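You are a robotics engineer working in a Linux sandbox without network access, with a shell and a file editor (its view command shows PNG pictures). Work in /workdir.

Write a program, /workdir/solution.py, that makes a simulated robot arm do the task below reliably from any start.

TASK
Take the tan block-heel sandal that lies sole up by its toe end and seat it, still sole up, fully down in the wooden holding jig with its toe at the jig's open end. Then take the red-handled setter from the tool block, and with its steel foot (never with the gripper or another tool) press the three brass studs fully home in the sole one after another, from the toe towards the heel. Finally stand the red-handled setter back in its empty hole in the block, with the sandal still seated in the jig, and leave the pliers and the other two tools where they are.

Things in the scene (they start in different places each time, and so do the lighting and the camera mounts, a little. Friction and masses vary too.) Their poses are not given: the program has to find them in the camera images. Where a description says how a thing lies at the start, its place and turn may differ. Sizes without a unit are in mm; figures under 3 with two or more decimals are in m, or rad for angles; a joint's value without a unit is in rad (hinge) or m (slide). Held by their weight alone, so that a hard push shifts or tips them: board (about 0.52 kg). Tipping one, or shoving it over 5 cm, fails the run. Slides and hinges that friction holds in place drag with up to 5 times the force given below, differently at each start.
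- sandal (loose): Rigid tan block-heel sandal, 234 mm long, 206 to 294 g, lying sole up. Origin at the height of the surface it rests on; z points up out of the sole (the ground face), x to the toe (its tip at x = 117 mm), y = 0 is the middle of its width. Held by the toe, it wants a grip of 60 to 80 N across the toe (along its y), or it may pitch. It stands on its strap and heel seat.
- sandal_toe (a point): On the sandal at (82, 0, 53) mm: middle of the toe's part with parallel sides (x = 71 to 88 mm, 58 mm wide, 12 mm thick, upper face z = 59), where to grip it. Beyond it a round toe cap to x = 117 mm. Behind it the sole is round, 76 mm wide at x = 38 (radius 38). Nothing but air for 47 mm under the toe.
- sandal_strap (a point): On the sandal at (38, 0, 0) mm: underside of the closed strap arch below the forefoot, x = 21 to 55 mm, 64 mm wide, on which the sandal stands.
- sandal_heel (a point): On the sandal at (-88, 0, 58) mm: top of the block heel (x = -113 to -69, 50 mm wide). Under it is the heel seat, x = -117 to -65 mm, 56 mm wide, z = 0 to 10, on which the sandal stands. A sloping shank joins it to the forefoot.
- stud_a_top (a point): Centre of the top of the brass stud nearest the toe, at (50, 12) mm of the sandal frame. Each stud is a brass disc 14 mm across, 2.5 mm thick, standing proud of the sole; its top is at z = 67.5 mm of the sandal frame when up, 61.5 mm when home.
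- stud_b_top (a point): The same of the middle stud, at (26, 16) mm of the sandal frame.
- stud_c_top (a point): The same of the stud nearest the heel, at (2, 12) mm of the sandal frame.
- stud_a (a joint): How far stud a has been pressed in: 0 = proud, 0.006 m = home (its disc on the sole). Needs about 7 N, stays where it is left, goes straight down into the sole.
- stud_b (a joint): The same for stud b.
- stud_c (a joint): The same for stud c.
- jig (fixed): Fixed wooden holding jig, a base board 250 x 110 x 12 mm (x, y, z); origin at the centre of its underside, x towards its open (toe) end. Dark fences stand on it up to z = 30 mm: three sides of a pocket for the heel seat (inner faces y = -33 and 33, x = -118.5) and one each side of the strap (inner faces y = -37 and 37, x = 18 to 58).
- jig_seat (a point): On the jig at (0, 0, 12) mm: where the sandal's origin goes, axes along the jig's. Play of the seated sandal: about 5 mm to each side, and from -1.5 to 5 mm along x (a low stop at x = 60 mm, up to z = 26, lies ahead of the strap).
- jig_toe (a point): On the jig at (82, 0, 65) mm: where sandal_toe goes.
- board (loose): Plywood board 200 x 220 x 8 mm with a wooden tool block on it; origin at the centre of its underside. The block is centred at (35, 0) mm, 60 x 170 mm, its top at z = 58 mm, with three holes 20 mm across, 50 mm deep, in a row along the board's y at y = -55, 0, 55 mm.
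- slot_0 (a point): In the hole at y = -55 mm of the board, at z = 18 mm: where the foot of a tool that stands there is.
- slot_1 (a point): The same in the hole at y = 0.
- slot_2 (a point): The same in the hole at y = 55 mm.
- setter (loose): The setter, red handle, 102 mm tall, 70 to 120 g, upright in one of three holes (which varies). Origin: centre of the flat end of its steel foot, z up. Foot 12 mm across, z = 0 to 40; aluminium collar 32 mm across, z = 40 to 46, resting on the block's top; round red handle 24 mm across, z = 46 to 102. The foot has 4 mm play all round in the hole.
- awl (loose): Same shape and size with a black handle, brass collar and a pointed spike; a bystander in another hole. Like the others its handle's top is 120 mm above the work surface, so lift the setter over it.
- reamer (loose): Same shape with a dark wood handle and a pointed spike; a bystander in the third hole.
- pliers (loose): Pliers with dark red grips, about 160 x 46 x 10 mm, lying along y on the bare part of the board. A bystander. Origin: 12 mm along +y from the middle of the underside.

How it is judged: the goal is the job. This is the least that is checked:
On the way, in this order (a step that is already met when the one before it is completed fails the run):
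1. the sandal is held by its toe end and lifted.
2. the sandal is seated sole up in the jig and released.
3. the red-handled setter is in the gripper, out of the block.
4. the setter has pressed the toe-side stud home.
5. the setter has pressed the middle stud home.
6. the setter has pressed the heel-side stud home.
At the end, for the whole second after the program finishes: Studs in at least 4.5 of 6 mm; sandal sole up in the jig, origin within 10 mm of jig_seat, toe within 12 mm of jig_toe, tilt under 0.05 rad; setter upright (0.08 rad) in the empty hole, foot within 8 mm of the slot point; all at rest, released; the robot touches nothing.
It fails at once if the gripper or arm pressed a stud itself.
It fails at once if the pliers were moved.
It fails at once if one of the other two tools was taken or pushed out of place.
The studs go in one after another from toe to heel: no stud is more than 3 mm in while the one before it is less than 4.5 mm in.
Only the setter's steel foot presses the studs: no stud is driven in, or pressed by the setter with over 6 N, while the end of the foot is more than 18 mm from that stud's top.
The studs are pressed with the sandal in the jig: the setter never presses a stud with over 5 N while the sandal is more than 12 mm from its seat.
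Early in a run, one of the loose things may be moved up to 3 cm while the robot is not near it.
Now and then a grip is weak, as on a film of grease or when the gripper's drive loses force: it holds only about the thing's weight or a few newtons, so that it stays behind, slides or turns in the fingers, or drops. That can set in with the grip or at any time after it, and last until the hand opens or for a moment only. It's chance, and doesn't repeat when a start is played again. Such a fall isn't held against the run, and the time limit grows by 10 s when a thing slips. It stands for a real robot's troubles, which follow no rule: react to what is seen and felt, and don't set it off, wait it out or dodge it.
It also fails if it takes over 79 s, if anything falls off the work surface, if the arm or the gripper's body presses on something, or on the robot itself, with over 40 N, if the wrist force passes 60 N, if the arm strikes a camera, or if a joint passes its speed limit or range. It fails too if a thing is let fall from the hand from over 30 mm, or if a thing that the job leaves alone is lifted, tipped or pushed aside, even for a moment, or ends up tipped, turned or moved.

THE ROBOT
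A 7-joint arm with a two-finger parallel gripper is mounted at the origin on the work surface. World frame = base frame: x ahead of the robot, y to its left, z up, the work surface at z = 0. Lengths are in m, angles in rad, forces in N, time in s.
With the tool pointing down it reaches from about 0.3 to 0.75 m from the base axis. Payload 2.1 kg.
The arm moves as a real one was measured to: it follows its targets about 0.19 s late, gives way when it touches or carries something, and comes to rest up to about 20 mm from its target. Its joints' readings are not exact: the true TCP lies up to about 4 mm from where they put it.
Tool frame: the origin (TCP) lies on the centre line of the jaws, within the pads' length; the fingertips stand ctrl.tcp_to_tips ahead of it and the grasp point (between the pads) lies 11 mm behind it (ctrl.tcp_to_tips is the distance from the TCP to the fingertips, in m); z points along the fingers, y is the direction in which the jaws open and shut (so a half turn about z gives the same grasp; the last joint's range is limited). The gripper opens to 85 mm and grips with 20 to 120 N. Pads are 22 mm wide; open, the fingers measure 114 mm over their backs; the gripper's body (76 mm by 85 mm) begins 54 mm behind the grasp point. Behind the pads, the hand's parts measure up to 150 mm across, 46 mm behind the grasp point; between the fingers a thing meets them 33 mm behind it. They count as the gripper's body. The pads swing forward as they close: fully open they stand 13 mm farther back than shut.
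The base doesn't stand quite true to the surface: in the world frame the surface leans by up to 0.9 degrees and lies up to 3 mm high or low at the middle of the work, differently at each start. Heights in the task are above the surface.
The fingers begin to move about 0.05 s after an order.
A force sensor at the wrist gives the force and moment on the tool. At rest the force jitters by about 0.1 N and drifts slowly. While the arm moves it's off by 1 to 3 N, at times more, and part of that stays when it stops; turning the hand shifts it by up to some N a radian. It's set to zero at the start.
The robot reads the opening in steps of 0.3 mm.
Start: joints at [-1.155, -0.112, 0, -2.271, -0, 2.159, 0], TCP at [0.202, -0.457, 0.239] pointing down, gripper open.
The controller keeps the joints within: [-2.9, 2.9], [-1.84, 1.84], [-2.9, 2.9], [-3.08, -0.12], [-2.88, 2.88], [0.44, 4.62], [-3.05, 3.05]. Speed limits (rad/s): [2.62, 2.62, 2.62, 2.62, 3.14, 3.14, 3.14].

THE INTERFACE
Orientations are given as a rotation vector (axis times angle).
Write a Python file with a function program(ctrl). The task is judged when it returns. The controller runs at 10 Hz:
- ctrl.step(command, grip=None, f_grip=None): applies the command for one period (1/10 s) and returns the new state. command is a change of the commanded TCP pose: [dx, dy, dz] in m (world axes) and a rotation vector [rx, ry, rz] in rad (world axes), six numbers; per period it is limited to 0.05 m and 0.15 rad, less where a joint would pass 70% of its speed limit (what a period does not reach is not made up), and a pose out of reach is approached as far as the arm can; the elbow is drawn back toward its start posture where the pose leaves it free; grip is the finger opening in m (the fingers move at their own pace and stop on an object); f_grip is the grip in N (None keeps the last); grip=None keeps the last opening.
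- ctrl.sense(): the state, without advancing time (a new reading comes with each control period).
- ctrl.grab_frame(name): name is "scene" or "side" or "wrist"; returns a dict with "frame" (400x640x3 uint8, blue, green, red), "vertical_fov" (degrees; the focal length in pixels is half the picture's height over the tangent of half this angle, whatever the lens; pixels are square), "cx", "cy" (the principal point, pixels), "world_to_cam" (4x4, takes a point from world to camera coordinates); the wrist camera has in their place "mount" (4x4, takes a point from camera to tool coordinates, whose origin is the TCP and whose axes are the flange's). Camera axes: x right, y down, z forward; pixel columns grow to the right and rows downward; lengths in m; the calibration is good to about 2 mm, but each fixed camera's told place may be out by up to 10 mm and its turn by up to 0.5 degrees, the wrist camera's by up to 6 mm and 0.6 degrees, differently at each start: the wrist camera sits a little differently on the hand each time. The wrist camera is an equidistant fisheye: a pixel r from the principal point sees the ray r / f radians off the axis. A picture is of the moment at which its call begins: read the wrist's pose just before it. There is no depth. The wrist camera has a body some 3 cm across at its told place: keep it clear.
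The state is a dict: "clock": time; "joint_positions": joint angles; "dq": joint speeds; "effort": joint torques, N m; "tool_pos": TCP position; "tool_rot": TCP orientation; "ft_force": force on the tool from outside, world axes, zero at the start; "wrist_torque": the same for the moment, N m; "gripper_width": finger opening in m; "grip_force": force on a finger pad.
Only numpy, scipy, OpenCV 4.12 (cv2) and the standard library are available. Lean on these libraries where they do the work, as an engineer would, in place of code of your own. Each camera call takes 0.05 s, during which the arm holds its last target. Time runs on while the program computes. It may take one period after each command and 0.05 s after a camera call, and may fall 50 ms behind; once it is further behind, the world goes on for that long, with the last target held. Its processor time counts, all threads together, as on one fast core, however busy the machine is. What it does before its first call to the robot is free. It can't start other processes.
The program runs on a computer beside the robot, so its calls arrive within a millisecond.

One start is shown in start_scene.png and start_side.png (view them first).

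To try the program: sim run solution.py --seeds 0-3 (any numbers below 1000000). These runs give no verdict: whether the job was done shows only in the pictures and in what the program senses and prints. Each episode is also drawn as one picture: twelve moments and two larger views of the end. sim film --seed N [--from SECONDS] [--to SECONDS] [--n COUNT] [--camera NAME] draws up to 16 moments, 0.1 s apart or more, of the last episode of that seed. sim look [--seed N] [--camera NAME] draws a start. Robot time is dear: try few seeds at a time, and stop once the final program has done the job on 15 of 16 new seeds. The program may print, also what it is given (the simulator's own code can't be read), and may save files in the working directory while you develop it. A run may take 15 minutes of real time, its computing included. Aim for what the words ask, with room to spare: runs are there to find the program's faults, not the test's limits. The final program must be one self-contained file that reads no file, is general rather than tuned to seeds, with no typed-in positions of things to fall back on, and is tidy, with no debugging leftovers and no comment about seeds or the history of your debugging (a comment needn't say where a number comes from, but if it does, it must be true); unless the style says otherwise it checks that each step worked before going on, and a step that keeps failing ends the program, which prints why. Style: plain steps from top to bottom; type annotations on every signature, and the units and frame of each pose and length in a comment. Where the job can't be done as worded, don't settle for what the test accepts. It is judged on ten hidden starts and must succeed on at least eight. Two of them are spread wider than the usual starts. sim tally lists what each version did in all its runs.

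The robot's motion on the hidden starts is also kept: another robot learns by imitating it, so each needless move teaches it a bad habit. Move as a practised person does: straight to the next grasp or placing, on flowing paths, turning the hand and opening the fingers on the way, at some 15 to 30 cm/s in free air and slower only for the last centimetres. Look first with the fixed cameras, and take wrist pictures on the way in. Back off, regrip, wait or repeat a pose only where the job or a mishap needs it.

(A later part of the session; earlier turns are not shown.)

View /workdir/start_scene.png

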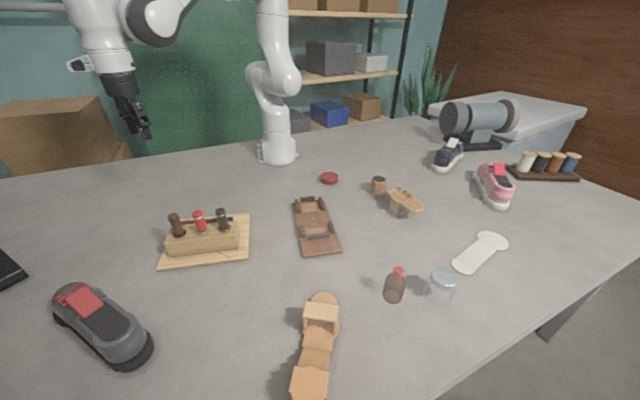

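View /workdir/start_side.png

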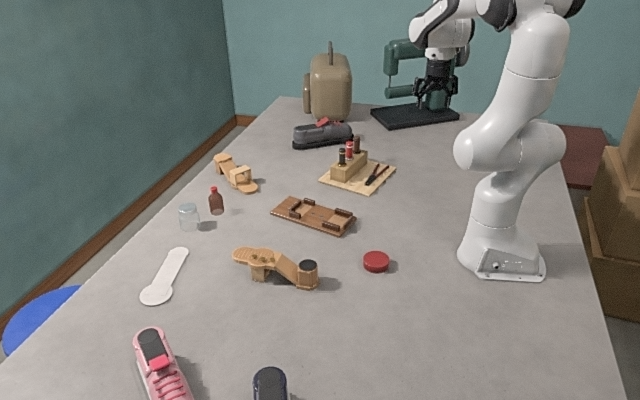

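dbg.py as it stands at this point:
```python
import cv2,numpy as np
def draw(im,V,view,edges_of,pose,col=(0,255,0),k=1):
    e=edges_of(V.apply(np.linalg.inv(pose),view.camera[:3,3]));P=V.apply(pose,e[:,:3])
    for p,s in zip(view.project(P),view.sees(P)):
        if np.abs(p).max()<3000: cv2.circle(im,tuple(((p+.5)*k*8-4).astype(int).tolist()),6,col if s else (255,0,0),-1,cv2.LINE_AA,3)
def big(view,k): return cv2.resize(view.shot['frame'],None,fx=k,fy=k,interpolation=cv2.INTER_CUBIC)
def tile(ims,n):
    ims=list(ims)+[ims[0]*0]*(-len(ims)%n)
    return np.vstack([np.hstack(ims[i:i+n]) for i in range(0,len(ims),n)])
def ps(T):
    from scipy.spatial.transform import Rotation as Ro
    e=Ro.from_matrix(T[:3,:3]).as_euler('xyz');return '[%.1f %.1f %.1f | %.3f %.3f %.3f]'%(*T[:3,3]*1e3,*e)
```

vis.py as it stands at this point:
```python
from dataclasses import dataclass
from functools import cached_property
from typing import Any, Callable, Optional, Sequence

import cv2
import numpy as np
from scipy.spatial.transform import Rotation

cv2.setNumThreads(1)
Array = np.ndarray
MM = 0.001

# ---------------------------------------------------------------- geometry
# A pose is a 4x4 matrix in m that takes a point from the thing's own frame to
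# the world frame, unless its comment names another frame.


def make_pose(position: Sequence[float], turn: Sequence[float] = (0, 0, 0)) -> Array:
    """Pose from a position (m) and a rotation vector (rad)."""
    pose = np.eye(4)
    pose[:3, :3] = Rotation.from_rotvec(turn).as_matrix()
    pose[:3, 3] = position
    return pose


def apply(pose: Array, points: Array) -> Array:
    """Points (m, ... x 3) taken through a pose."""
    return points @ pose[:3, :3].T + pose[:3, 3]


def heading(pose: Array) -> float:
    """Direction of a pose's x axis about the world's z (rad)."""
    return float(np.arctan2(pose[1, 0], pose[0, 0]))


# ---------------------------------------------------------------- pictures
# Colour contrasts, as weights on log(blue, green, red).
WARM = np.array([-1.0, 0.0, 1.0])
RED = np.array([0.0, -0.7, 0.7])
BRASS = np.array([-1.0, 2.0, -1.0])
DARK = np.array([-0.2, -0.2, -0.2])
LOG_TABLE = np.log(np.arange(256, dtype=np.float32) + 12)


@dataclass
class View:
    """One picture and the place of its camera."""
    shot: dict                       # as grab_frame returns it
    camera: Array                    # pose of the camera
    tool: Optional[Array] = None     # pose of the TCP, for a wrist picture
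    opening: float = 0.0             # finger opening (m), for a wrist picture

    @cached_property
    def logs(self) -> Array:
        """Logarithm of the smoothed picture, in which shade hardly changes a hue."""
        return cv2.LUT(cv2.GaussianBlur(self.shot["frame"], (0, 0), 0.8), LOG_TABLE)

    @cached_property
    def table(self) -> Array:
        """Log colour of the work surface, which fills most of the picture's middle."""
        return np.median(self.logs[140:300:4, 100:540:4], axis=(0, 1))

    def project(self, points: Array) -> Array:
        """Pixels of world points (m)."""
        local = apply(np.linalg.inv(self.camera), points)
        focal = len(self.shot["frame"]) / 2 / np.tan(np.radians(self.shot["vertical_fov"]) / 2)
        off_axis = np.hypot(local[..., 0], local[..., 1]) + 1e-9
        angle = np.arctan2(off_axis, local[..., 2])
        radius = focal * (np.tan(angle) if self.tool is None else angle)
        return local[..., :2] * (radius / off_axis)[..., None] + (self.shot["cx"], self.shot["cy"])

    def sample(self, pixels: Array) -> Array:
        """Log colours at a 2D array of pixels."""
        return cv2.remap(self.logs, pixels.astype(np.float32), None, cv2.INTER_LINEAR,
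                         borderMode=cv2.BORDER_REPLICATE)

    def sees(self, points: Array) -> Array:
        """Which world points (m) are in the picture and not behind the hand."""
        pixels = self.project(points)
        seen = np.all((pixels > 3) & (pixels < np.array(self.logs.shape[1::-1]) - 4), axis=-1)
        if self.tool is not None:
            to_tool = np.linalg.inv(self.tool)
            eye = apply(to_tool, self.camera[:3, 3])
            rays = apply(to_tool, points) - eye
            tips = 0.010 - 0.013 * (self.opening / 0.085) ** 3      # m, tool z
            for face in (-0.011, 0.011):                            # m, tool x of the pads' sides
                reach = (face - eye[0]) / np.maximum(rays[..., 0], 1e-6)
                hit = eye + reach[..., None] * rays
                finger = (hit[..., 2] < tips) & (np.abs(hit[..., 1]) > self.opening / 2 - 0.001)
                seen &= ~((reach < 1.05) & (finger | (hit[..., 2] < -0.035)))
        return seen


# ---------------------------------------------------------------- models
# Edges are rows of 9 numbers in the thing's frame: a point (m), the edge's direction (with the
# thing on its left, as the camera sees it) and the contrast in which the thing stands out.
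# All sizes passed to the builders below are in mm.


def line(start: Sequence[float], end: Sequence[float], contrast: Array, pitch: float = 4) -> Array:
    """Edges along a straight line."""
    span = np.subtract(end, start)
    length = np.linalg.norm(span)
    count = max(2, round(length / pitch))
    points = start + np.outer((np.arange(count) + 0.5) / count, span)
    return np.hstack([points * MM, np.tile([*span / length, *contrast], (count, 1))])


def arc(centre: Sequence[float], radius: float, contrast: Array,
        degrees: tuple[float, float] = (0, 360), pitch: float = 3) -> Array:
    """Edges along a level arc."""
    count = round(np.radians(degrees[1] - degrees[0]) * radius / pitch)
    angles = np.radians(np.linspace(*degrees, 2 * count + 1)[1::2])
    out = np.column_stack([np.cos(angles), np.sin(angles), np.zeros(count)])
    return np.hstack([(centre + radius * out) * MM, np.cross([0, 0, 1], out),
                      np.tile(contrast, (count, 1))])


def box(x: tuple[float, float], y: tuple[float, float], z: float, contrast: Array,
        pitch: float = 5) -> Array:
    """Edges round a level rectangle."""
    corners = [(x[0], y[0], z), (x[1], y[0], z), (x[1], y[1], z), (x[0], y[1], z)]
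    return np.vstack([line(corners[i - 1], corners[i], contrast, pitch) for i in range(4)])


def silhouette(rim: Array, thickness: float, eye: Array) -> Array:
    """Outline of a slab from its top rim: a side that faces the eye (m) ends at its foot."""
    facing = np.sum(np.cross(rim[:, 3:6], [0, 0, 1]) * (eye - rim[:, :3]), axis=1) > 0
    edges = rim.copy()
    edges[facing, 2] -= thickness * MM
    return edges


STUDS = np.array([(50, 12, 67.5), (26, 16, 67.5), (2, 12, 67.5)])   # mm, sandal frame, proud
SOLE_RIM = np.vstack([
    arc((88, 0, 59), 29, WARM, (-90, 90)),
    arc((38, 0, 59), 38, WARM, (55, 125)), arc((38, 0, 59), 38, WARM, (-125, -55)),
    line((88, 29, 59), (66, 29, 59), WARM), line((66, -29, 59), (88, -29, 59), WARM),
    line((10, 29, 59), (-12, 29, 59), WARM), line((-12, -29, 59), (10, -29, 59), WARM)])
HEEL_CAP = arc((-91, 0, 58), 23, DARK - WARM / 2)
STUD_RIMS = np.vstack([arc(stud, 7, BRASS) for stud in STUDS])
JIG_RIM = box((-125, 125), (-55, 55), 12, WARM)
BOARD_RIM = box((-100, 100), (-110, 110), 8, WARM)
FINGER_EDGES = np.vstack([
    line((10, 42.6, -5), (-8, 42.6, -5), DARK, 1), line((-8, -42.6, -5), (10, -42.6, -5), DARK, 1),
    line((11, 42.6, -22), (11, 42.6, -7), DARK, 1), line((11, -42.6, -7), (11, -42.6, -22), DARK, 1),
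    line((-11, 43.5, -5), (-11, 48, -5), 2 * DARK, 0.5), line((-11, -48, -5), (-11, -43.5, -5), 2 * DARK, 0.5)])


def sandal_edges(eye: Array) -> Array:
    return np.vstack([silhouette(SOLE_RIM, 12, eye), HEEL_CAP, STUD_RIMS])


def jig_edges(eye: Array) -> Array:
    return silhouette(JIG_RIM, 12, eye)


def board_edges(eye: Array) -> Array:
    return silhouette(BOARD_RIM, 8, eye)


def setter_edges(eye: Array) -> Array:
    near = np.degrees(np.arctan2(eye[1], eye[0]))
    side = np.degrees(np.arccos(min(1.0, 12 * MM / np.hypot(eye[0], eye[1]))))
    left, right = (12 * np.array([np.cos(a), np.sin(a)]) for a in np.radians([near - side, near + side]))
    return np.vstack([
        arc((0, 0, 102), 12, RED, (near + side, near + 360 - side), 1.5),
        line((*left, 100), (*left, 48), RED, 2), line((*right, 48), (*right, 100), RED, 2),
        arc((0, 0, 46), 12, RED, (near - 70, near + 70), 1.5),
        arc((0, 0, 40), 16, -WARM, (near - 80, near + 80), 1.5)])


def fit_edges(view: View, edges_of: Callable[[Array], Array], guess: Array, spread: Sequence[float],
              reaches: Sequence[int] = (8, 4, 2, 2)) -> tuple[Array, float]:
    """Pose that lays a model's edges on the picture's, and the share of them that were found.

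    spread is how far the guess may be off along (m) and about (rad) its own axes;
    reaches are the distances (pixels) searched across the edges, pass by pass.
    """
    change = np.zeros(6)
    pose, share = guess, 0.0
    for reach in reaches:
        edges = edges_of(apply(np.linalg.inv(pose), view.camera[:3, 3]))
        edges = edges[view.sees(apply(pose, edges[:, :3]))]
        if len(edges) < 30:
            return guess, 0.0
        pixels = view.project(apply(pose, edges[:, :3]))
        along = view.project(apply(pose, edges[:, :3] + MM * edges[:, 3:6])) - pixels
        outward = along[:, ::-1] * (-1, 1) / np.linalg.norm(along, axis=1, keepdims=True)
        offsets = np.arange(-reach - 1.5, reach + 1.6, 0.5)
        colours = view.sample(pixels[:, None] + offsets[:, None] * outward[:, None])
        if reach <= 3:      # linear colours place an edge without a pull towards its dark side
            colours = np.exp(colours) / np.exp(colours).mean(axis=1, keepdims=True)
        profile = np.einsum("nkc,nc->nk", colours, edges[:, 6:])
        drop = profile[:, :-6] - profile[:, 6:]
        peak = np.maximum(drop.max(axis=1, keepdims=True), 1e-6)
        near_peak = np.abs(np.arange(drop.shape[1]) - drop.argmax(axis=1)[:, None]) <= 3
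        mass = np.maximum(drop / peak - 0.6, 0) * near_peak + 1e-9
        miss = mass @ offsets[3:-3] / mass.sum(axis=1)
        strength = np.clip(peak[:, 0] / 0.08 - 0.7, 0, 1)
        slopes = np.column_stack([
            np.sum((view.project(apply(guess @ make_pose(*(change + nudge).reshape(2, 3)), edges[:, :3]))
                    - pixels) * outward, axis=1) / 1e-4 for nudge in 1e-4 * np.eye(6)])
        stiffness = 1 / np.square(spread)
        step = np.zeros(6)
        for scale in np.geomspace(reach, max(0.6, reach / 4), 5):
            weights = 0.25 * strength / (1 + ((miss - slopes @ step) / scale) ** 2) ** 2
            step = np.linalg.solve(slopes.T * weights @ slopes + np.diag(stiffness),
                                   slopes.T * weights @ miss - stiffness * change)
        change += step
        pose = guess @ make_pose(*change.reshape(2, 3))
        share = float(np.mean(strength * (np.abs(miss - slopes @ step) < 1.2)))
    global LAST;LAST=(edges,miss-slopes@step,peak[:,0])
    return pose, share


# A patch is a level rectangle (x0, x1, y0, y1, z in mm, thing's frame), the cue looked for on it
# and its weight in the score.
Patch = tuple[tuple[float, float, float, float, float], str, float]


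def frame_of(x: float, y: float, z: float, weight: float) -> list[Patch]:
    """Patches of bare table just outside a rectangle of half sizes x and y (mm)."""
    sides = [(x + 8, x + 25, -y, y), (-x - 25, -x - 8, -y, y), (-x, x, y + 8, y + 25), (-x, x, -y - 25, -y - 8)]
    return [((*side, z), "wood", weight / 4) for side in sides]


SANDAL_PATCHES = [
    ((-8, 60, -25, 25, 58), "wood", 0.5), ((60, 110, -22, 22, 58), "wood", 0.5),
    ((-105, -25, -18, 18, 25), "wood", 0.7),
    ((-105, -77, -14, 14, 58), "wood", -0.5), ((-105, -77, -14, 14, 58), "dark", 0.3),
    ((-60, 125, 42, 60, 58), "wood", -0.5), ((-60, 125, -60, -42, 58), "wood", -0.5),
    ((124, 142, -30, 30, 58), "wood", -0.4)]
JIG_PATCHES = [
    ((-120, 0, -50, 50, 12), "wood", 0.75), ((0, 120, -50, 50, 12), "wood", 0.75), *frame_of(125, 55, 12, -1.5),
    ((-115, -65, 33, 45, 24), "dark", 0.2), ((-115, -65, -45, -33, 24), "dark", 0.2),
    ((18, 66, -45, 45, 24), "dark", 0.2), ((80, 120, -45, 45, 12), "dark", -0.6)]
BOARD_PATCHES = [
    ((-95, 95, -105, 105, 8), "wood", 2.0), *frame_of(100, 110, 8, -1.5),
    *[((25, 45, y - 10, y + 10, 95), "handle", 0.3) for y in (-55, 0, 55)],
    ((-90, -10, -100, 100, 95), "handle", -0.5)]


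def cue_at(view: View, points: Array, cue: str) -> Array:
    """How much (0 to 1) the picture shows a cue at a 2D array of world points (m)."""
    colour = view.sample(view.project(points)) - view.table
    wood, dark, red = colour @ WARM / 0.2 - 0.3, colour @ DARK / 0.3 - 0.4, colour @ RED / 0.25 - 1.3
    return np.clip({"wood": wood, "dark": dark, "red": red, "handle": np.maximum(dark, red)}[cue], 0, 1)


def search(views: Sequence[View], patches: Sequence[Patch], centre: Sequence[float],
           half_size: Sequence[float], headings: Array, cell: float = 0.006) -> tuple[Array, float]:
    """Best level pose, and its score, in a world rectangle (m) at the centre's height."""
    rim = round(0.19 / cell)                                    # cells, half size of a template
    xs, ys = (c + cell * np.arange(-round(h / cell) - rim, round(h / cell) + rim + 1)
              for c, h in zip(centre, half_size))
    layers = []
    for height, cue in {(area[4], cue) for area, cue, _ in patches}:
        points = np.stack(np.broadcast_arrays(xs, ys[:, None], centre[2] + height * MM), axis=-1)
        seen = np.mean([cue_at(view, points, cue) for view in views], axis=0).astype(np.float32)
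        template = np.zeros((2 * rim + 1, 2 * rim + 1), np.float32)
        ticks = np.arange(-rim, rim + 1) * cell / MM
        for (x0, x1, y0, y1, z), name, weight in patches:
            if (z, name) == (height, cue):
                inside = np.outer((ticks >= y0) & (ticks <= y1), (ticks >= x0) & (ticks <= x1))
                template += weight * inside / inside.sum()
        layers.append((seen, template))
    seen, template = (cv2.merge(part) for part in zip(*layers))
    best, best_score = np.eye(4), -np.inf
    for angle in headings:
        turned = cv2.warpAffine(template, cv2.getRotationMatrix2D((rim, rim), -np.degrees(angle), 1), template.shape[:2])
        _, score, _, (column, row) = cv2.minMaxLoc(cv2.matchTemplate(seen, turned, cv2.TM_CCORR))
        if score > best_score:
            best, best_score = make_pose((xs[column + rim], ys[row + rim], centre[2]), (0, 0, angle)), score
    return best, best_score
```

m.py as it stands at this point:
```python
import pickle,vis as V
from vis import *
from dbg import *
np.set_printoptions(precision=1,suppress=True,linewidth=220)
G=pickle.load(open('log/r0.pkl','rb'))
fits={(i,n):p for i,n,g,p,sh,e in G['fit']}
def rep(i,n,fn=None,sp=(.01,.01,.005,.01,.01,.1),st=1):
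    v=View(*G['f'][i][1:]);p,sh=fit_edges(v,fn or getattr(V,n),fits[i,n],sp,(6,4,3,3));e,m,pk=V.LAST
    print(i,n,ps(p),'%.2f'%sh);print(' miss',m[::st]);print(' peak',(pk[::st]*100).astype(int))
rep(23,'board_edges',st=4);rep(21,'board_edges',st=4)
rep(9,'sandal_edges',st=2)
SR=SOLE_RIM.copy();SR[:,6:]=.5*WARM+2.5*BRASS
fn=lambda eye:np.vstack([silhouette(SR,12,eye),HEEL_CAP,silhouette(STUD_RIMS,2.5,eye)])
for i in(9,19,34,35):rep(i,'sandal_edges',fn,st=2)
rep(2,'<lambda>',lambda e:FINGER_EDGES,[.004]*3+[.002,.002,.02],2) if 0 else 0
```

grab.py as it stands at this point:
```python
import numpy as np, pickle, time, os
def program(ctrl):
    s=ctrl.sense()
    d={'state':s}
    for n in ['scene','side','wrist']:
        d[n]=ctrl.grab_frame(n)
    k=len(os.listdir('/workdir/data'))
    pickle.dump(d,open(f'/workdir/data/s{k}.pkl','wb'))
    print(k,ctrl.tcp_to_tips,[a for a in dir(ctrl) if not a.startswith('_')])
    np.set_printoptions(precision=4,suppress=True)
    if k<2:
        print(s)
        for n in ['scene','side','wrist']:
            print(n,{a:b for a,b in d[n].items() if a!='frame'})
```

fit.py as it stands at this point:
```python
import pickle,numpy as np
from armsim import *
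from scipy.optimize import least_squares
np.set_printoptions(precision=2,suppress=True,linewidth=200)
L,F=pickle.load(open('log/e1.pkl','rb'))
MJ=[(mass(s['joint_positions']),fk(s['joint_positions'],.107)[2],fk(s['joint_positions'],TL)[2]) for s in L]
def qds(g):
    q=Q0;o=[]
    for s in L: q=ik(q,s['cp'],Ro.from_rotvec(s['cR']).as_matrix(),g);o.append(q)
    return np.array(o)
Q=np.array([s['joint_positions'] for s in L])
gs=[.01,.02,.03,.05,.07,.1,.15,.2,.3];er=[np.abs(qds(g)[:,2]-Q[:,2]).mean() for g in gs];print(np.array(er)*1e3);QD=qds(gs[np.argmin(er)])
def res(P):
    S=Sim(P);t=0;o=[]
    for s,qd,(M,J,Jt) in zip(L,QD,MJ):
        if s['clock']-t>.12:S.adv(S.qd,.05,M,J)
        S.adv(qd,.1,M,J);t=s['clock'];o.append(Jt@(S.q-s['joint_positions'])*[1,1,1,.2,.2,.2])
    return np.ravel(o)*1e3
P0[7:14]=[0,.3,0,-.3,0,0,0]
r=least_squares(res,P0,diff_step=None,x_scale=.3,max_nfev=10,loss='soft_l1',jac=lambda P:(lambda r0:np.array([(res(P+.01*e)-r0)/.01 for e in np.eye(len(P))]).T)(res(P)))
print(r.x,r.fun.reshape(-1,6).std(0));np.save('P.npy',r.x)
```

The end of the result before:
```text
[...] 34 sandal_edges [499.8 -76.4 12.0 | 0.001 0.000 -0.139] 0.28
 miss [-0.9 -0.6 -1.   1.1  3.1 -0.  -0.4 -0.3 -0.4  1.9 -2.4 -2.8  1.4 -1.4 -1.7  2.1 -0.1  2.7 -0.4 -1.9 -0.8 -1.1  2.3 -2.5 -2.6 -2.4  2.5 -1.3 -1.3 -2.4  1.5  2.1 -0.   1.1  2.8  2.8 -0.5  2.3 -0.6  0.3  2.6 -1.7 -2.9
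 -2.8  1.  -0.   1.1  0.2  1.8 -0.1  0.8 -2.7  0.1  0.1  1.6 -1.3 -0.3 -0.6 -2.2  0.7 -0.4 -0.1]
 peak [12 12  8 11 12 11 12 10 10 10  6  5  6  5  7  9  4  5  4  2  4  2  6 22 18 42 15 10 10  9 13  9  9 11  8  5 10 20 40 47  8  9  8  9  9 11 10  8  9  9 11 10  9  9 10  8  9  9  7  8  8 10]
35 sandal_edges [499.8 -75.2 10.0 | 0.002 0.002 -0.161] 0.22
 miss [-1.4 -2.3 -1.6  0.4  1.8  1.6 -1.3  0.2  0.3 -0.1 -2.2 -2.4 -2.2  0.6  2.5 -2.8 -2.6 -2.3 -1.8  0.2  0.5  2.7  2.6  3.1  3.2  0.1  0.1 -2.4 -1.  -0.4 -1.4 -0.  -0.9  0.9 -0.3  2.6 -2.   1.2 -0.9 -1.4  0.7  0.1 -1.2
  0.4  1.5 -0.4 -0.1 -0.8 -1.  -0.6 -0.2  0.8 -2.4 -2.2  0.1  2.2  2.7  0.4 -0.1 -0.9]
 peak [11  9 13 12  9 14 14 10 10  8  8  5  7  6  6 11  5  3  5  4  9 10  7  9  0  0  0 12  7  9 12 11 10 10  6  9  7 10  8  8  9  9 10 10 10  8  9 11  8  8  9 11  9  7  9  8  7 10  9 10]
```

```bash
cd /workdir; python3 - <<'E'
s=open('vis.py').read()
a=s.index('        offsets = np.arange(-reach');b=s.index('        slopes = ')
s=s[:a]+'''        miss, strength = find_edges(view, pixels, outward, edges[:, 6:], reach)
'''+s[b:]
s=s.replace('def fit_edges(','''def find_edges(view: View, pixels: Array, outward: Array, contrasts: Array, reach: int) -> tuple[Array, Array]:
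    """How far outward (pixels) from each pixel its contrast falls most, and how clearly (0 to 1)."""
    offsets = np.arange(-reach - 5, reach + 6)
    colours = view.sample(pixels[:, None] + offsets[:, None] * outward[:, None])
    profile = np.einsum("nkc,nc->nk", colours, contrasts) / colours.mean(axis=(1, 2))[:, None]
    fall = -gaussian_filter1d(profile, 1.3, order=1, mode="nearest")
    best = fall[:, 5:-5].argmax(axis=1) + 5
    before, peak, after = (fall[np.arange(len(fall)), best + shift] for shift in (-1, 0, 1))
    crest = peak >= np.maximum(before, after)
    miss = offsets[best] + crest * (after - before) / (2 * np.maximum(2 * peak - before - after, 1e-9))
    return miss, crest * np.clip(peak / 0.01 - 0.8, 0, 1)


def fit_edges(''')
s=s.replace("peak[:,0])","strength)")
s=s.replace("from scipy.spatial","from scipy.ndimage import gaussian_filter1d\nfrom scipy.spatial")
s=s.replace("LOG_TABLE = np.log(np.arange(256, dtype=np.float32) + 12)\n","")
a=s.index('    def logs');b=s.index('    def project')
s=s[:a]+'''    def colours(self) -> Array:
        """The picture, smoothed, and lifted a little so that black has no hue."""
        return cv2.GaussianBlur(self.shot["frame"].astype(np.float32), (0, 0), 0.8) + 12

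    @cached_property
    def table(self) -> Array:
        """Colour of the work surface, which fills most of the picture's middle."""
        return np.median(self.colours[140:300:4, 100:540:4], axis=(0, 1))

'''+s[b:]
s=s.replace('self.logs','self.colours').replace('"""Log colours','"""Colours').replace("view.sample(view.project(points)) - view.table","np.log(view.sample(view.project(points)) / view.table)")
s=s.replace("weights on log(blue, green, red)","weights on blue, green and red")
open('vis.py','w').write(s)
E
sed -i 's/(pk\[::st\]\*100)/(pk[::st]*9)/' m.py; python3 m.py
```

```text
23 board_edges [390.3 -376.6 -2.3 | -0.004 0.000 -0.526] 0.90
 miss [-0.5 -0.1  0.   0.   0.  -0.1  0.   0.1  0.   0.   0.1 -0.3  2.7 -1.1  3.3  2.6  0.4  0.1  0.1  0.   0.   0.  -0.1 -0.  -0.1 -0.  -0.2 -0.3 -0.  -0.1 -0.   0.1  0.1  0.   0.1 -0.   0.2]
 peak [9 9 9 9 9 9 9 9 9 9 9 9 9 7 0 9 9 9 9 9 9 9 9 9 9 9 9 9 9 9 9 9 9 9 9 9 9]
21 board_edges [389.2 -377.4 -2.1 | -0.004 0.003 -0.527] 0.95
 miss [-0.5 -0.2 -0.1 -0.1 -0.1  0.1  0.2 -0.  -0.   0.  -0.   0.1  0.2  0.1  0.2 -0.1 -0.2  3.   3.  -0.4 -0.1 -0.2  0.   0.  -0.  -0.  -0.1 -0.1 -0.1  0.1 -0.  -0.  -0.6 -0.1 -0.2 -0.1 -0.  -0.   0.1 -0.1  0.   0.2]
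 peak [9 9 9 9 9 9 9 9 9 9 9 9 9 9 9 9 9 0 0 9 9 9 9 9 9 9 9 9 9 9 9 9 9 9 9 9 9 9 9 9 9 9]
9 sandal_edges [554.2 161.9 -0.9 | -0.002 -0.009 -0.865] 0.98
 miss [-0.1 -0.1 -0.2 -0.   0.1  0.1  0.4  0.3  0.1  0.2  0.2 -0.1  0.1 -0.4 -0.1 -0.3 -0.2 -0.2 -0.3 -0.   0.   0.   0.  -0.1  0.1 -0.3 -0.   0.1 -0.1  0.2  0.2  0.3  0.3  0.7  0.6  0.6 -0.9 -0.8 -0.8 -1.4 -0.6 -0.5 -0.2
  0.1 -0.4 -1.3 -0.8 -0.9 -0.7 -0.4  0.   0.2 -0.1 -0.1 -0.2 -0.7 -0.9 -1.1 -0.2 -0.4 -0.1  0.2 -0.2 -0.6 -1.3]
 peak [9 9 9 9 9 9 9 9 9 9 9 9 9 9 9 9 9 9 9 9 9 9 9 9 9 9 9 9 9 9 9 9 9 9 9 9 9 9 9 9 9 9 9 9 9 9 9 9 9 9 9 9 9 9 9 9 9 9 9 9 9 9 9 9 9]
9 sandal_edges [554.3 161.8 -1.5 | -0.002 -0.008 -0.866] 0.75
 miss [-0.3 -0.5 -0.2 -0.1  0.4  0.3  0.4 -0.1  0.1  0.6  0.7 -0.2  1.2 -0.4 -0.3 -0.8  0.1 -1.1 -0.3 -0.3 -0.8 -0.1 -0.1 -0.2 -0.5  0.4  0.2  0.3  0.   0.1 -0.3 -0.2 -0.5  0.4  0.5  0.1 -1.9 -1.2 -1.4 -0.9 -0.6 -1.5 -0.3
  0.2 -0.5 -2.  -1.6 -1.4 -0.8 -0.5 -0.1  0.4 -0.1 -0.4 -0.5 -0.9 -1.2 -1.4 -0.3 -0.2  0.4  0.6 -0.2 -0.9 -1.7]
 peak [9 9 6 7 6 3 5 5 7 8 7 6 5 5 6 6 7 5 6 8 7 7 9 9 9 9 9 9 9 9 5 6 5 9 9 9 8 9 9 9 9 9 9 9 9 9 9 9 9 9 9 9 9 9 9 9 9 9 9 9 9 9 9 9 9]
19 sandal_edges [499.0 -75.9 19.0 | -0.000 -0.002 -0.050] 0.18
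 miss [-2.   3.4  0.7 -2.6 -2.5  3.1  3.3 -2.8 -2.7 -2.8 -2.9 -3.  -3.1 -3.1 -3.2  0.1  0.6  0.   0.4  0.5 -0.7 -0.5 -0.8 -0.5  0.9  3.4 -2.9 -2.2 -0.2  1.3  2.8 -0.2 -2.6 -2.6 -2.7 -2.4 -2.7 -3.2 -2.4 -3.5  2.9  3.4  0.3
  1.8 -3.  -3.4 -3.5 -3.2  1.2  3.5  3.4  3.  -2.2 -3.5 -1.9  3.1 -2.5  3.5]
 peak [0 4 1 0 0 0 0 0 0 0 0 0 0 0 0 8 9 9 9 9 9 9 9 0 0 0 0 0 0 9 0 9 0 0 0 0 0 0 0 0 0 0 9 9 0 0 0 0 9 0 0 0 9 0 0 0 0 0]
34 sandal_edges [499.2 -77.7 8.7 | 0.001 0.002 -0.147] 0.63
 miss [-0.6 -0.8 -1.7 -0.9 -0.4 -0.4 -0.6 -0.4  0.1  0.3  0.2 -0.4 -0.  -0.8 -0.9  1.7  3.  -1.5  3.   3.  -1.5  0.1  0.2 -3.  -3.  -3.   0.1 -0.6 -0.2 -0.7  0.1  0.3  0.3  0.2  0.5 -1.  -0.2  1.8 -2.1 -1.   0.1  1.7 -0.6
 -2.  -2.5 -2.1 -1.   0.6  1.4  0.2 -0.6 -1.3 -1.7 -1.4 -0.6  0.8 -0.1 -0.6  0.2  0.2 -0.6 -1.3 -0.8]
 peak [6 7 3 9 9 9 9 5 9 9 9 9 9 9 9 9 0 0 0 0 0 9 9 0 0 0 9 4 9 9 9 5 5 9 9 9 9 9 9 9 9 9 9 9 9 9 9 9 9 9 9 9 9 9 9 9 9 9 9 9 9 9 9]
35 sandal_edges [499.7 -76.0 7.5 | 0.001 0.003 -0.160] 0.67
 miss [-0.4 -1.  -0.9 -0.8  0.1 -0.4 -0.4 -0.1 -0.   0.5  0.1  0.1 -0.7 -0.2 -0.5  1.2 -2.1  3.   3.  -1.3  3.   1.6  0.2 -3.   3.2  3.  -3.  -0.5 -0.7  0.   0.4  0.9  0.4 -0.3 -0.2 -0.1 -0.2 -3.   1.1 -0.9 -2.  -2.  -1.4
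 -0.7  0.9  0.2  0.1 -1.  -0.5 -0.5 -0.6 -0.4  0.  -1.8 -1.2  0.6  1.6  1.  -0.6 -1.9]
 peak [8 7 9 9 9 9 9 8 8 9 9 9 9 9 9 9 2 0 0 3 0 9 9 0 0 0 0 6 9 9 9 9 8 9 9 9 9 0 9 9 9 9 9 9 9 9 9 9 9 9 9 9 9 9 9 9 9 9 9 9]
```

```bash
cd /workdir; python3 - <<'E'
s=open('vis.py').read()
s=s.replace("np.tan(angle) if self.tool is None else angle","angle if \"mount\" in self.shot else np.tan(angle)")
open('vis.py','w').write(s)
E
cat > m.py <<'E'
import pickle,vis as V
from vis import *
from dbg import *
np.set_printoptions(precision=1,suppress=True,linewidth=220)
D=[pickle.load(open(f'data/s{k}.pkl','rb')) for k in range(12)];M=[]
for d in D:
    w=View(d['wrist'],d['wrist']['mount'])
    p,s=fit_edges(w,lambda e:FINGER_EDGES,np.eye(4),[.005]*3+[.002,.002,.02],(16,12,8,4,2,2));print('   fingers',ps(p),'%.2f'%s,V.LAST[1][::4]);M.append(p)
print(np.mean([m[:3,3] for m in M],0)*1e3)
G=pickle.load(open('log/r0.pkl','rb'));L,F=pickle.load(open('log/e1.pkl','rb'))
vs={}
for i,(c,f,cam,T,op) in enumerate(G['f']):
    if T is not None:vs[i]=View(f,T@np.linalg.inv(M[0])@f['mount'],T,op)
for i,(s,f) in enumerate(F):
    T=make_pose(s['tool_pos'],s['tool_rot']);vs['e%d'%i]=View(f,T@np.linalg.inv(M[0])@f['mount'],T,s['gripper_width'])
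J=make_pose((.498,-.072,-.003),(0,0,-.19))
for i in ['e2','e3','e4','e5','e6','e7',3,4,5,6,7,8,9,10,11,12,13,14,15,16,17,19,32,33,34,35,36,38,41]:
    v=vs[i];p,s=fit_edges(v,jig_edges,J,(.01,.01,.005,.01,.01,.1),(8,4,2,2));print(i,ps(p),'%.2f'%s,len(V.LAST[0]),ps(v.tool))
B=make_pose((.3904,-.3767,-.002),(0,0,-.527))
for i in ['e0','e1','e2',2,20,21,22,23,24,25]:
    v=vs[i];p,s=fit_edges(v,board_edges,B,(.01,.01,.005,.01,.01,.1),(8,4,2,2));print(i,ps(p),'%.2f'%s,ps(v.tool))
    S=p@make_pose((.035,-.055,.018))
    for nm,fn in(('top',lambda e:arc((0,0,100),11.3,RED,(0,360),1)),('collar',lambda e:arc((0,0,43),16,-WARM,(np.degrees(np.arctan2(e[1],e[0]))+np.array([-90,90])),1))):
        q,s=fit_edges(v,fn,S,(.003,.003,1e-5,1e-5,1e-5,1e-5),(6,3,2));print('     ',nm,ps(np.linalg.inv(S)@q),'%.2f'%s,'%.2f'%np.median(V.LAST[1]))
E
python3 m.py
```

```text
   fingers [4.3 -3.3 -2.4 | -0.000 0.000 -0.004] 0.62 [-1.8 -0.1  0.1  0.1  0.1 -0.   0.2 -0.1 -0.4 -2.3 -2.4 -2.2 -2.2 -2.1 -2.1 -2.3 -2.4 -0.5  0.1  0.2 -0.2]
   fingers [0.9 2.5 -0.9 | 0.000 0.000 0.000] 0.79 [-0.4  0.   0.1  0.1 -0.2  0.3  0.  -0.2 -0.1  0.1  0.1 -0.1  0.1  0.   0.1  0.  -0.1 -2.8 -2.7 -5.  -5.2]
   fingers [0.7 -1.7 -3.0 | -0.000 0.000 -0.001] 0.61 [-2.  -0.2  0.  -0.   0.   0.1  0.2 -0.  -0.3 -2.  -2.  -2.  -2.  -2.  -1.9 -2.1 -2.2  0.   0.1  0.3 -0.4]
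   fingers [5.4 -2.5 -0.0 | 0.000 -0.000 0.003] 0.80 [-2.1 -0.2  0.1  0.2  0.   0.6  0.7  0.5  0.2 -2.1 -2.1 -2.1 -2.1 -1.1 -1.1 -1.  -1.   0.2 -0.1 -0.2 -0.5]
   fingers [-3.0 -3.0 2.4 | 0.000 0.000 0.005] 0.61 [-1.9 -0.1 -0.   0.1  0.1  0.1 -0.1  0.  -0.2 -2.  -2.  -2.  -2.  -1.9 -1.9 -1.9 -1.9  0.2 -0.1  0.1 -0.3]
   fingers [0.1 -1.6 4.0 | -0.000 0.000 -0.006] 0.63 [-1.9  0.  -0.1  0.1  0.1  0.3  0.5  0.4 -0.1 -2.  -2.  -2.  -2.  -1.6 -1.4 -1.6 -1.6 -0.   0.1  0.1 -0.2]
   fingers [1.3 0.1 -1.8 | -0.000 0.000 -0.005] 0.62 [-2.1 -0.4  0.   0.1  0.1  0.1  0.1  0.2 -0.1 -2.1 -2.1 -2.1 -2.1 -1.6 -1.5 -1.8 -1.8 -0.1  0.1  0.2 -0.4]
   fingers [1.4 -3.3 -4.6 | -0.000 0.000 -0.005] 0.61 [-2.  -0.3  0.   0.1  0.   0.1  0.   0.1 -0.4 -2.1 -2.1 -2.  -2.  -2.  -2.1 -2.1 -2.1  0.1 -0.3  0.2 -0.2]
   fingers [1.3 -3.9 -1.6 | 0.000 0.000 -0.000] 0.61 [-2.  -0.2  0.   0.1  0.   0.2  0.2  0.  -0.3 -2.  -2.  -2.  -2.  -1.8 -1.9 -1.8 -1.8  0.1 -0.2  0.1 -0.2]
   fingers [2.4 0.4 -1.8 | -0.000 0.000 0.003] 0.80 [-2.3 -0.4 -0.   0.   0.1  0.4  0.4  0.6  0.1 -2.  -2.  -2.  -2.  -1.  -1.  -1.1 -1.   0.1 -0.1 -0.1 -0.4]
   fingers [4.5 2.1 1.7 | -0.000 0.000 -0.006] 0.80 [-2.5 -0.7  0.1  0.1  0.2  0.8  0.6  0.5  0.4 -2.1 -2.1 -2.1 -2.1 -1.  -1.1 -1.  -1.1  0.1 -0.4  0.  -0.2]
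   fingers [5.6 -3.5 0.8 | 0.000 -0.000 0.005] 0.80 [-1.8 -0.2  0.2  0.1  0.   0.9  1.1  0.9  0.3 -2.  -2.  -2.  -2.  -1.  -0.9 -0.8 -0.7  0.   0.  -0.4 -0.6]
[ 2.1 -1.5 -0.6]
e2 [499.4 -67.2 -6.3 | 0.000 0.003 -0.192] 0.57 144 [417.5 -399.5 189.7 | -3.131 0.002 -0.565]
e3 [500.4 -72.8 -2.9 | 0.000 -0.001 -0.195] 0.93 144 [565.0 -66.8 243.4 | -3.135 -0.000 -0.134]
e4 [500.5 -69.6 -3.1 | -0.001 -0.002 -0.191] 1.00 114 [564.9 -66.5 113.8 | -3.132 0.027 -0.131]
e5 [497.5 -75.2 0.9 | -0.001 0.000 -0.197] 0.75 108 [587.2 132.1 242.7 | 3.136 -0.007 -0.824]
e6 [495.8 -76.5 -2.0 | 0.000 -0.000 -0.197] 0.56 71 [586.2 132.2 154.8 | 3.115 0.006 -0.823]
e7 [495.8 -75.9 -1.8 | 0.001 -0.001 -0.189] 0.63 49 [585.6 132.5 96.0 | 3.116 0.007 -0.825]
3 [499.4 -72.9 -6.5 | -0.001 0.003 -0.194] 0.99 144 [376.8 -188.8 235.1 | 3.138 0.001 -1.026]
4 [498.5 -72.4 -3.8 | -0.001 -0.000 -0.193] 1.00 141 [429.0 -119.6 236.9 | -3.140 0.003 -0.993]
5 [500.7 -73.8 -5.7 | 0.001 -0.001 -0.193] 0.85 144 [489.4 -23.2 233.4 | 3.141 0.003 -0.942]
6 [492.5 -81.3 -8.2 | 0.002 -0.000 -0.201] 0.85 144 [489.4 -23.2 233.4 | 3.141 0.003 -0.942]
7 [498.6 -73.9 -1.8 | 0.002 -0.002 -0.195] 0.73 140 [541.1 40.3 235.2 | 3.139 -0.003 -0.912]
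8 [497.3 -74.0 -0.6 | 0.000 0.000 -0.196] 0.67 93 [593.1 110.0 190.3 | -3.141 0.004 -0.875]
9 [496.2 -74.2 -2.3 | 0.001 -0.001 -0.191] 0.62 64 [608.1 106.8 108.9 | 3.133 0.001 -0.879]
10 [495.9 -73.9 -2.2 | 0.000 -0.000 -0.188] 0.65 54 [605.3 106.3 73.5 | 3.141 -0.006 -0.866]
11 [495.7 -73.1 -2.2 | 0.001 -0.001 -0.186] 0.64 45 [608.4 95.0 47.8 | 3.136 -0.021 -0.866]
12 [495.9 -74.0 -2.0 | 0.001 -0.001 -0.186] 0.70 40 [604.9 107.5 50.5 | -3.139 0.005 -0.861]
13 [495.9 -74.1 -2.2 | 0.000 -0.000 -0.190] 0.64 59 [605.5 98.1 95.1 | 3.138 -0.006 -0.859]
14 [494.2 -75.2 -6.1 | 0.003 -0.000 -0.191] 0.71 87 [598.4 66.8 109.7 | 3.129 0.010 -0.691]
15 [498.6 -68.9 -3.4 | 0.000 -0.000 -0.193] 0.43 98 [592.4 -49.4 101.0 | 3.130 0.026 -0.317]
16 [500.0 -69.1 -3.5 | -0.000 -0.001 -0.190] 0.47 99 [594.0 -83.5 101.1 | -3.132 0.038 -0.137]
17 [498.5 -68.2 -3.5 | 0.000 -0.001 -0.189] 0.63 84 [590.3 -91.9 68.2 | -3.130 0.047 -0.160]
19 [500.2 -69.1 -3.4 | -0.000 -0.001 -0.190] 0.76 101 [588.2 -89.1 84.9 | -3.135 0.057 -0.148]
32 [500.4 -69.5 -3.6 | -0.001 0.001 -0.193] 0.83 119 [486.3 -213.8 213.2 | -3.140 -0.001 -2.098]
33 [500.4 -69.1 -3.1 | 0.000 0.003 -0.192] 0.88 144 [525.1 -139.1 215.3 | 3.140 0.002 -2.103]
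34 [500.0 -70.2 -3.1 | 0.000 0.000 -0.194] 0.74 111 [555.4 -57.7 209.6 | -3.133 -0.005 -2.094]
35 [500.4 -68.7 -1.7 | 0.000 0.001 -0.192] 0.74 109 [551.7 -74.6 170.3 | 3.137 0.001 -2.102]
36 [500.3 -69.4 -1.8 | 0.000 0.001 -0.192] 0.83 94 [557.9 -52.4 164.7 | -3.136 -0.000 -2.094]
38 [500.1 -69.4 -1.8 | 0.000 0.001 -0.191] 0.74 99 [539.3 -51.5 162.9 | -3.141 0.004 -2.095]
41 [498.4 -68.8 -2.0 | 0.000 0.000 -0.191] 0.65 111 [508.6 -57.2 153.4 | -3.139 0.002 -2.100]
e0 [389.0 -377.5 -1.3 | -0.002 0.001 -0.531] 0.95 [412.1 -395.6 253.3 | -3.139 0.012 -2.109]
      top [0.3 0.1 0.0 | -0.000 0.000 -0.000] 0.87 0.30
      collar [0.5 0.2 0.0 | -0.000 0.000 -0.000] 0.98 0.04
e1 [390.6 -376.5 -2.5 | -0.003 0.002 -0.529] 0.95 [388.3 -429.8 154.7 | 3.119 0.017 -2.137]
      top [0.3 -0.6 0.0 | 0.000 0.000 0.000] 0.68 0.25
      collar [0.1 -0.6 0.0 | 0.000 0.000 0.000] 0.98 0.01
e2 [389.3 -379.5 -2.6 | -0.002 0.000 -0.530] 0.94 [417.5 -399.5 189.7 | -3.131 0.002 -0.565]
      top [-0.2 0.7 -0.0 | -0.000 -0.000 -0.000] 0.89 0.07
      collar [-0.7 -0.1 0.0 | 0.000 -0.000 0.000] 0.98 0.20
2 [388.0 -381.8 -5.9 | -0.002 -0.001 -0.529] 0.73 [201.1 -455.5 235.5 | 3.142 0.009 -1.155]
      top [-0.0 0.0 0.0 | -0.000 0.000 -0.000] 0.00 0.03
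      collar [-1.4 -0.5 -0.0 | 0.000 -0.000 -0.000] 0.96 0.07
20 [389.3 -377.0 -1.4 | -0.004 -0.000 -0.530] 0.91 [433.9 -364.4 194.5 | 3.125 0.002 -1.691]
      top [0.0 0.0 0.0 | 0.000 0.000 -0.000] 0.00 0.03
      collar [0.7 -1.0 0.0 | 0.000 0.000 0.000] 0.83 -0.03
21 [389.4 -377.2 -2.2 | -0.002 0.003 -0.530] 0.95 [402.4 -426.4 201.3 | 3.135 -0.004 -2.017]
      top [0.2 -0.3 0.0 | 0.000 0.000 0.000] 0.73 0.17
      collar [0.2 -0.3 0.0 | 0.000 0.000 0.000] 0.98 0.05
22 [389.9 -376.9 -2.7 | -0.001 0.004 -0.530] 0.97 [388.4 -444.7 184.8 | -3.141 -0.003 -2.111]
      top [0.3 -0.1 0.0 | -0.000 0.000 0.000] 0.75 0.30
      collar [0.1 -0.3 0.0 | 0.000 0.000 -0.000] 0.98 0.01
23 [390.6 -376.4 -2.4 | -0.003 0.002 -0.530] 0.90 [396.3 -437.6 135.8 | 3.134 -0.003 -2.082]
      top [0.4 -0.7 0.0 | 0.000 0.000 0.000] 0.68 0.20
      collar [0.1 -0.7 0.0 | 0.000 0.000 -0.000] 1.00 -0.01
24 [391.1 -376.0 -2.6 | -0.003 -0.001 -0.528] 0.87 [386.3 -449.7 114.5 | 3.141 -0.004 -2.107]
      top [0.8 -0.5 0.0 | 0.000 0.000 0.000] 0.66 0.33
      collar [0.3 -0.6 0.0 | 0.000 0.000 -0.000] 1.00 -0.05
25 [391.8 -375.1 -2.8 | -0.003 -0.000 -0.527] 0.84 [381.6 -451.7 87.9 | 3.141 -0.001 -2.105]
      top [0.7 -1.3 0.0 | 0.000 0.000 0.000] 0.55 0.34
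      collar [0.3 -1.4 0.0 | 0.000 0.000 -0.000] 1.00 -0.06
```

```bash
cd /workdir; sed -i 's/weights = 0.25 \* strength/weights = 2 * strength/; s/np.geomspace(reach, max(0.6, reach \/ 4), 5)/np.geomspace(reach, max(0.7, reach \/ 4), 5)/' vis.py; cat > m2.py <<'E'
import pickle,vis as V
from vis import *
from dbg import *
np.set_printoptions(precision=1,suppress=True,linewidth=220)
D=[pickle.load(open(f'data/s{k}.pkl','rb')) for k in range(12)];W=[View(d['wrist'],d['wrist']['mount']) for d in D]
def FE(tz,xf,y=42.6):
  return np.vstack([
    line((xf-2, y, tz), (-7, y, tz), DARK, 1), line((-7, -y, tz), (xf-2, -y, tz), DARK, 1),
    line((xf, y, -22), (xf, y, tz-3), DARK, 1), line((xf, -y, tz-3), (xf, -y, -22), DARK, 1),
    line((-11, y+1, tz), (-11, 47, tz), 2 * DARK, 0.4), line((-11, -47, tz), (-11, -y-1, tz), 2 * DARK, 0.4)])
for tz in(-5,-6,-7,-8,-9):
  for xf in(9,10,11):
    E=FE(tz,xf);M=[];R=[];S=[]
    for w in W:
        p,s=fit_edges(w,lambda e:E,np.eye(4),[.005]*3+[.001,.001,.01],(16,12,8,4,2,2));M.append(p[:3,3]*1e3);S.append(s);R.append(np.median(np.abs(V.LAST[1])))
    print(tz,xf,np.mean(M,0),np.std(M,0),'%.2f %.2f %.2f'%(np.mean(S),np.min(S),np.mean(R)))
E
python3 m2.py; sed -i 's/(.01,.01,.005,.01,.01,.1)/(.01,.01,.008,.015,.015,.1)/g; s/print(i,ps(p),.%.2f.%s,len/J=p if i in(3,4,5,7) else J;&/' m.py;  python3 m.py | grep -v "fingers\|top\|collar"
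```

```text
-5 9 [ 2.1 -1.4 -0.8] [2.5 2.1 2.5] 0.99 0.90 0.26
-5 10 [ 1.9 -1.5 -0.8] [2.4 2.1 2.5] 0.83 0.70 0.41
-5 11 [ 2.3 -1.5 -0.6] [2.4 2.1 2.4] 0.65 0.62 0.30
-6 9 [ 2.1 -1.4  0.3] [2.5 2.1 2.5] 0.99 0.93 0.26
-6 10 [ 2.2 -1.5  0.3] [2.4 2.1 2.5] 0.83 0.82 0.37
-6 11 [ 2.4 -1.4  0.5] [2.5 2.1 2.5] 0.64 0.62 0.27
-7 9 [ 2.2 -1.4  1.3] [2.5 2.1 2.5] 1.00 0.94 0.26
-7 10 [ 2.3 -1.5  1.3] [2.5 2.1 2.5] 0.82 0.79 0.33
-7 11 [ 2.4 -1.4  1.5] [2.5 2.1 2.5] 0.65 0.64 0.24
-8 9 [ 2.2 -1.4  2.3] [2.5 2.1 2.5] 1.00 0.95 0.25
-8 10 [ 2.3 -1.5  2.4] [2.5 2.1 2.5] 0.81 0.68 0.28
-8 11 [ 2.5 -1.4  2.5] [2.5 2.1 2.5] 0.67 0.66 0.21
-9 9 [ 2.3 -1.4  3.3] [2.5 2.1 2.5] 1.00 0.95 0.24
-9 10 [ 2.4 -1.4  3.4] [2.5 2.1 2.5] 0.83 0.70 0.25
-9 11 [ 2.5 -1.4  3.5] [2.5 2.1 2.5] 0.69 0.68 0.20
[ 2.2 -1.5 -0.6]
e2 [502.1 -66.7 -11.8 | -0.057 -0.010 -0.205] 0.75 144 [417.5 -399.5 189.7 | -3.131 0.002 -0.565]
e3 [500.3 -72.7 -2.9 | -0.001 -0.003 -0.196] 0.93 144 [565.0 -66.8 243.4 | -3.135 -0.000 -0.134]
e4 [500.3 -69.5 -3.2 | -0.007 -0.004 -0.193] 1.00 113 [564.9 -66.5 113.8 | -3.132 0.027 -0.131]
e5 [497.1 -74.8 2.3 | -0.019 0.005 -0.202] 0.77 108 [587.2 132.1 242.7 | 3.136 -0.007 -0.824]
e6 [497.2 -64.3 14.2 | -0.013 0.000 -0.197] 0.73 71 [586.2 132.2 154.8 | 3.115 0.006 -0.823]
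e7 [478.5 -95.8 -28.1 | 0.056 -0.027 -0.172] 0.84 55 [585.6 132.5 96.0 | 3.116 0.007 -0.825]
3 [499.9 -73.1 -6.2 | -0.009 0.013 -0.195] 1.00 144 [376.8 -188.8 235.1 | 3.138 0.001 -1.026]
4 [498.5 -72.5 -3.9 | -0.011 0.000 -0.195] 1.00 140 [429.0 -119.6 236.9 | -3.140 0.003 -0.993]
5 [498.9 -73.0 -4.3 | 0.016 -0.015 -0.191] 0.92 144 [489.4 -23.2 233.4 | 3.141 0.003 -0.942]
6 [489.9 -80.0 -5.7 | 0.032 -0.020 -0.197] 0.92 144 [489.4 -23.2 233.4 | 3.141 0.003 -0.942]
7 [498.4 -73.1 -1.7 | 0.033 -0.002 -0.193] 0.84 140 [541.1 40.3 235.2 | 3.139 -0.003 -0.912]
8 [495.1 -67.2 9.1 | -0.000 0.004 -0.199] 0.79 93 [593.1 110.0 190.3 | -3.141 0.004 -0.875]
9 [512.9 -58.1 19.6 | 0.011 0.004 -0.197] 0.80 59 [608.1 106.8 108.9 | 3.133 0.001 -0.879]
10 [497.1 -72.0 -1.6 | 0.029 0.003 -0.197] 0.63 54 [605.3 106.3 73.5 | 3.141 -0.006 -0.866]
11 [496.9 -71.2 -1.8 | 0.031 0.001 -0.193] 0.68 46 [608.4 95.0 47.8 | 3.136 -0.021 -0.866]
12 [492.0 -76.0 -7.0 | 0.049 -0.014 -0.178] 0.72 47 [604.9 107.5 50.5 | -3.139 0.005 -0.861]
13 [513.1 -58.3 19.3 | 0.008 0.009 -0.199] 0.78 54 [605.5 98.1 95.1 | 3.138 -0.006 -0.859]
14 [496.4 -73.1 -3.4 | 0.026 0.008 -0.198] 0.72 87 [598.4 66.8 109.7 | 3.129 0.010 -0.691]
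15 [498.5 -72.3 -9.3 | 0.034 0.001 -0.196] 0.44 99 [592.4 -49.4 101.0 | 3.130 0.026 -0.317]
16 [500.6 -69.2 -3.2 | 0.033 -0.005 -0.192] 0.46 98 [594.0 -83.5 101.1 | -3.132 0.038 -0.137]
17 [499.3 -68.3 -3.5 | 0.033 -0.002 -0.191] 0.63 84 [590.3 -91.9 68.2 | -3.130 0.047 -0.160]
19 [499.6 -68.9 -3.4 | 0.022 -0.003 -0.192] 0.74 101 [588.2 -89.1 84.9 | -3.135 0.057 -0.148]
32 [501.1 -69.5 -4.5 | 0.010 0.018 -0.193] 0.82 120 [486.3 -213.8 213.2 | -3.140 -0.001 -2.098]
33 [500.7 -69.0 -3.3 | 0.022 0.012 -0.194] 0.88 144 [525.1 -139.1 215.3 | 3.140 0.002 -2.103]
34 [500.1 -69.8 -3.6 | 0.037 0.002 -0.195] 0.77 111 [555.4 -57.7 209.6 | -3.133 -0.005 -2.094]
35 [500.4 -68.3 -1.0 | 0.029 -0.003 -0.193] 0.76 109 [551.7 -74.6 170.3 | 3.137 0.001 -2.102]
36 [500.3 -69.1 -2.2 | 0.030 0.000 -0.193] 0.85 95 [557.9 -52.4 164.7 | -3.136 -0.000 -2.094]
38 [500.0 -69.1 -1.8 | 0.028 -0.004 -0.192] 0.73 100 [539.3 -51.5 162.9 | -3.141 0.004 -2.095]
41 [498.2 -68.5 -2.2 | 0.023 -0.009 -0.191] 0.63 112 [508.6 -57.2 153.4 | -3.139 0.002 -2.100]
e0 [389.2 -377.4 -1.6 | -0.007 0.007 -0.532] 0.95 [412.1 -395.6 253.3 | -3.139 0.012 -2.109]
e1 [390.8 -376.4 -2.7 | -0.006 0.008 -0.530] 0.95 [388.3 -429.8 154.7 | 3.119 0.017 -2.137]
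e2 [389.3 -379.2 -2.7 | -0.009 0.001 -0.531] 0.93 [417.5 -399.5 189.7 | -3.131 0.002 -0.565]
2 [388.0 -382.1 -3.5 | -0.018 -0.022 -0.533] 0.81 [201.1 -455.5 235.5 | 3.142 0.009 -1.155]
20 [389.3 -376.9 -1.4 | -0.012 0.003 -0.531] 0.91 [433.9 -364.4 194.5 | 3.125 0.002 -1.691]
21 [389.7 -377.1 -2.5 | -0.007 0.010 -0.531] 0.95 [402.4 -426.4 201.3 | 3.135 -0.004 -2.017]
22 [390.2 -376.8 -3.0 | -0.004 0.013 -0.531] 0.97 [388.4 -444.7 184.8 | -3.141 -0.003 -2.111]
23 [390.9 -376.3 -2.7 | -0.006 0.009 -0.530] 0.90 [396.3 -437.6 135.8 | 3.134 -0.003 -2.082]
24 [391.0 -375.4 -1.9 | -0.005 -0.017 -0.530] 0.90 [386.3 -449.7 114.5 | 3.141 -0.004 -2.107]
25 [392.1 -375.0 -3.0 | -0.005 0.003 -0.529] 0.85 [381.6 -451.7 87.9 | 3.141 -0.001 -2.105]
```

```bash
cd /workdir; cat > m2.py <<'E'
exec(open('m.py').read().split("J=make_pose")[0].replace("print(","(lambda *a:0)("))
B=make_pose((.3904,-.3767,-.002),(0,0,-.527))
for i in ['e1',22,23,24,25]:
    v=vs[i];p,s=fit_edges(v,board_edges,B,(.01,.01,.005,.01,.01,.1),(8,4,2,2));S=p@make_pose((.035,-.055,.018))
    eye=apply(np.linalg.inv(S),v.camera[:3,3]);n=np.degrees(np.arctan2(eye[1],eye[0]))
    S,_=fit_edges(v,lambda e:arc((0,0,43),16,-WARM,(n-90,n+90),1),S,(.003,.003,1e-5,1e-5,1e-5,1e-5),(6,3,2))
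    a=np.radians(n);z=np.arange(30,112,.25);P=np.c_[z*0+11.5*np.cos(a),z*0+11.5*np.sin(a),z]*MM
    g=np.gradient(gaussian_filter1d(v.sample(v.project(apply(S,P))[None])[0]@RED,3))
    from scipy.signal import find_peaks
    print(i,'rise',z[find_peaks(g,.25)[0]],'fall',z[find_peaks(-g,.25)[0]],end=' ')
    P=np.c_[z*0-11.5*np.cos(a),z*0-11.5*np.sin(a),z]*MM;g=np.gradient(gaussian_filter1d(v.sample(v.project(apply(S,P))[None])[0]@RED,3));print('far',z[g[220:].argmin()+220])
E
python3 m2.py
```

```text
e1 rise [49.8 93.5] fall [84.5] far 100.0
22 rise [51.  53.  94.2] fall [82.2] far 100.25
23 rise [49.2 92.8] fall [ 85.2 102. ] far 100.25
24 rise [48.8 91. ] fall [ 84.  101.5] far 99.25
25 rise [47.8 91. ] fall [ 85.  101.5] far 100.0
```

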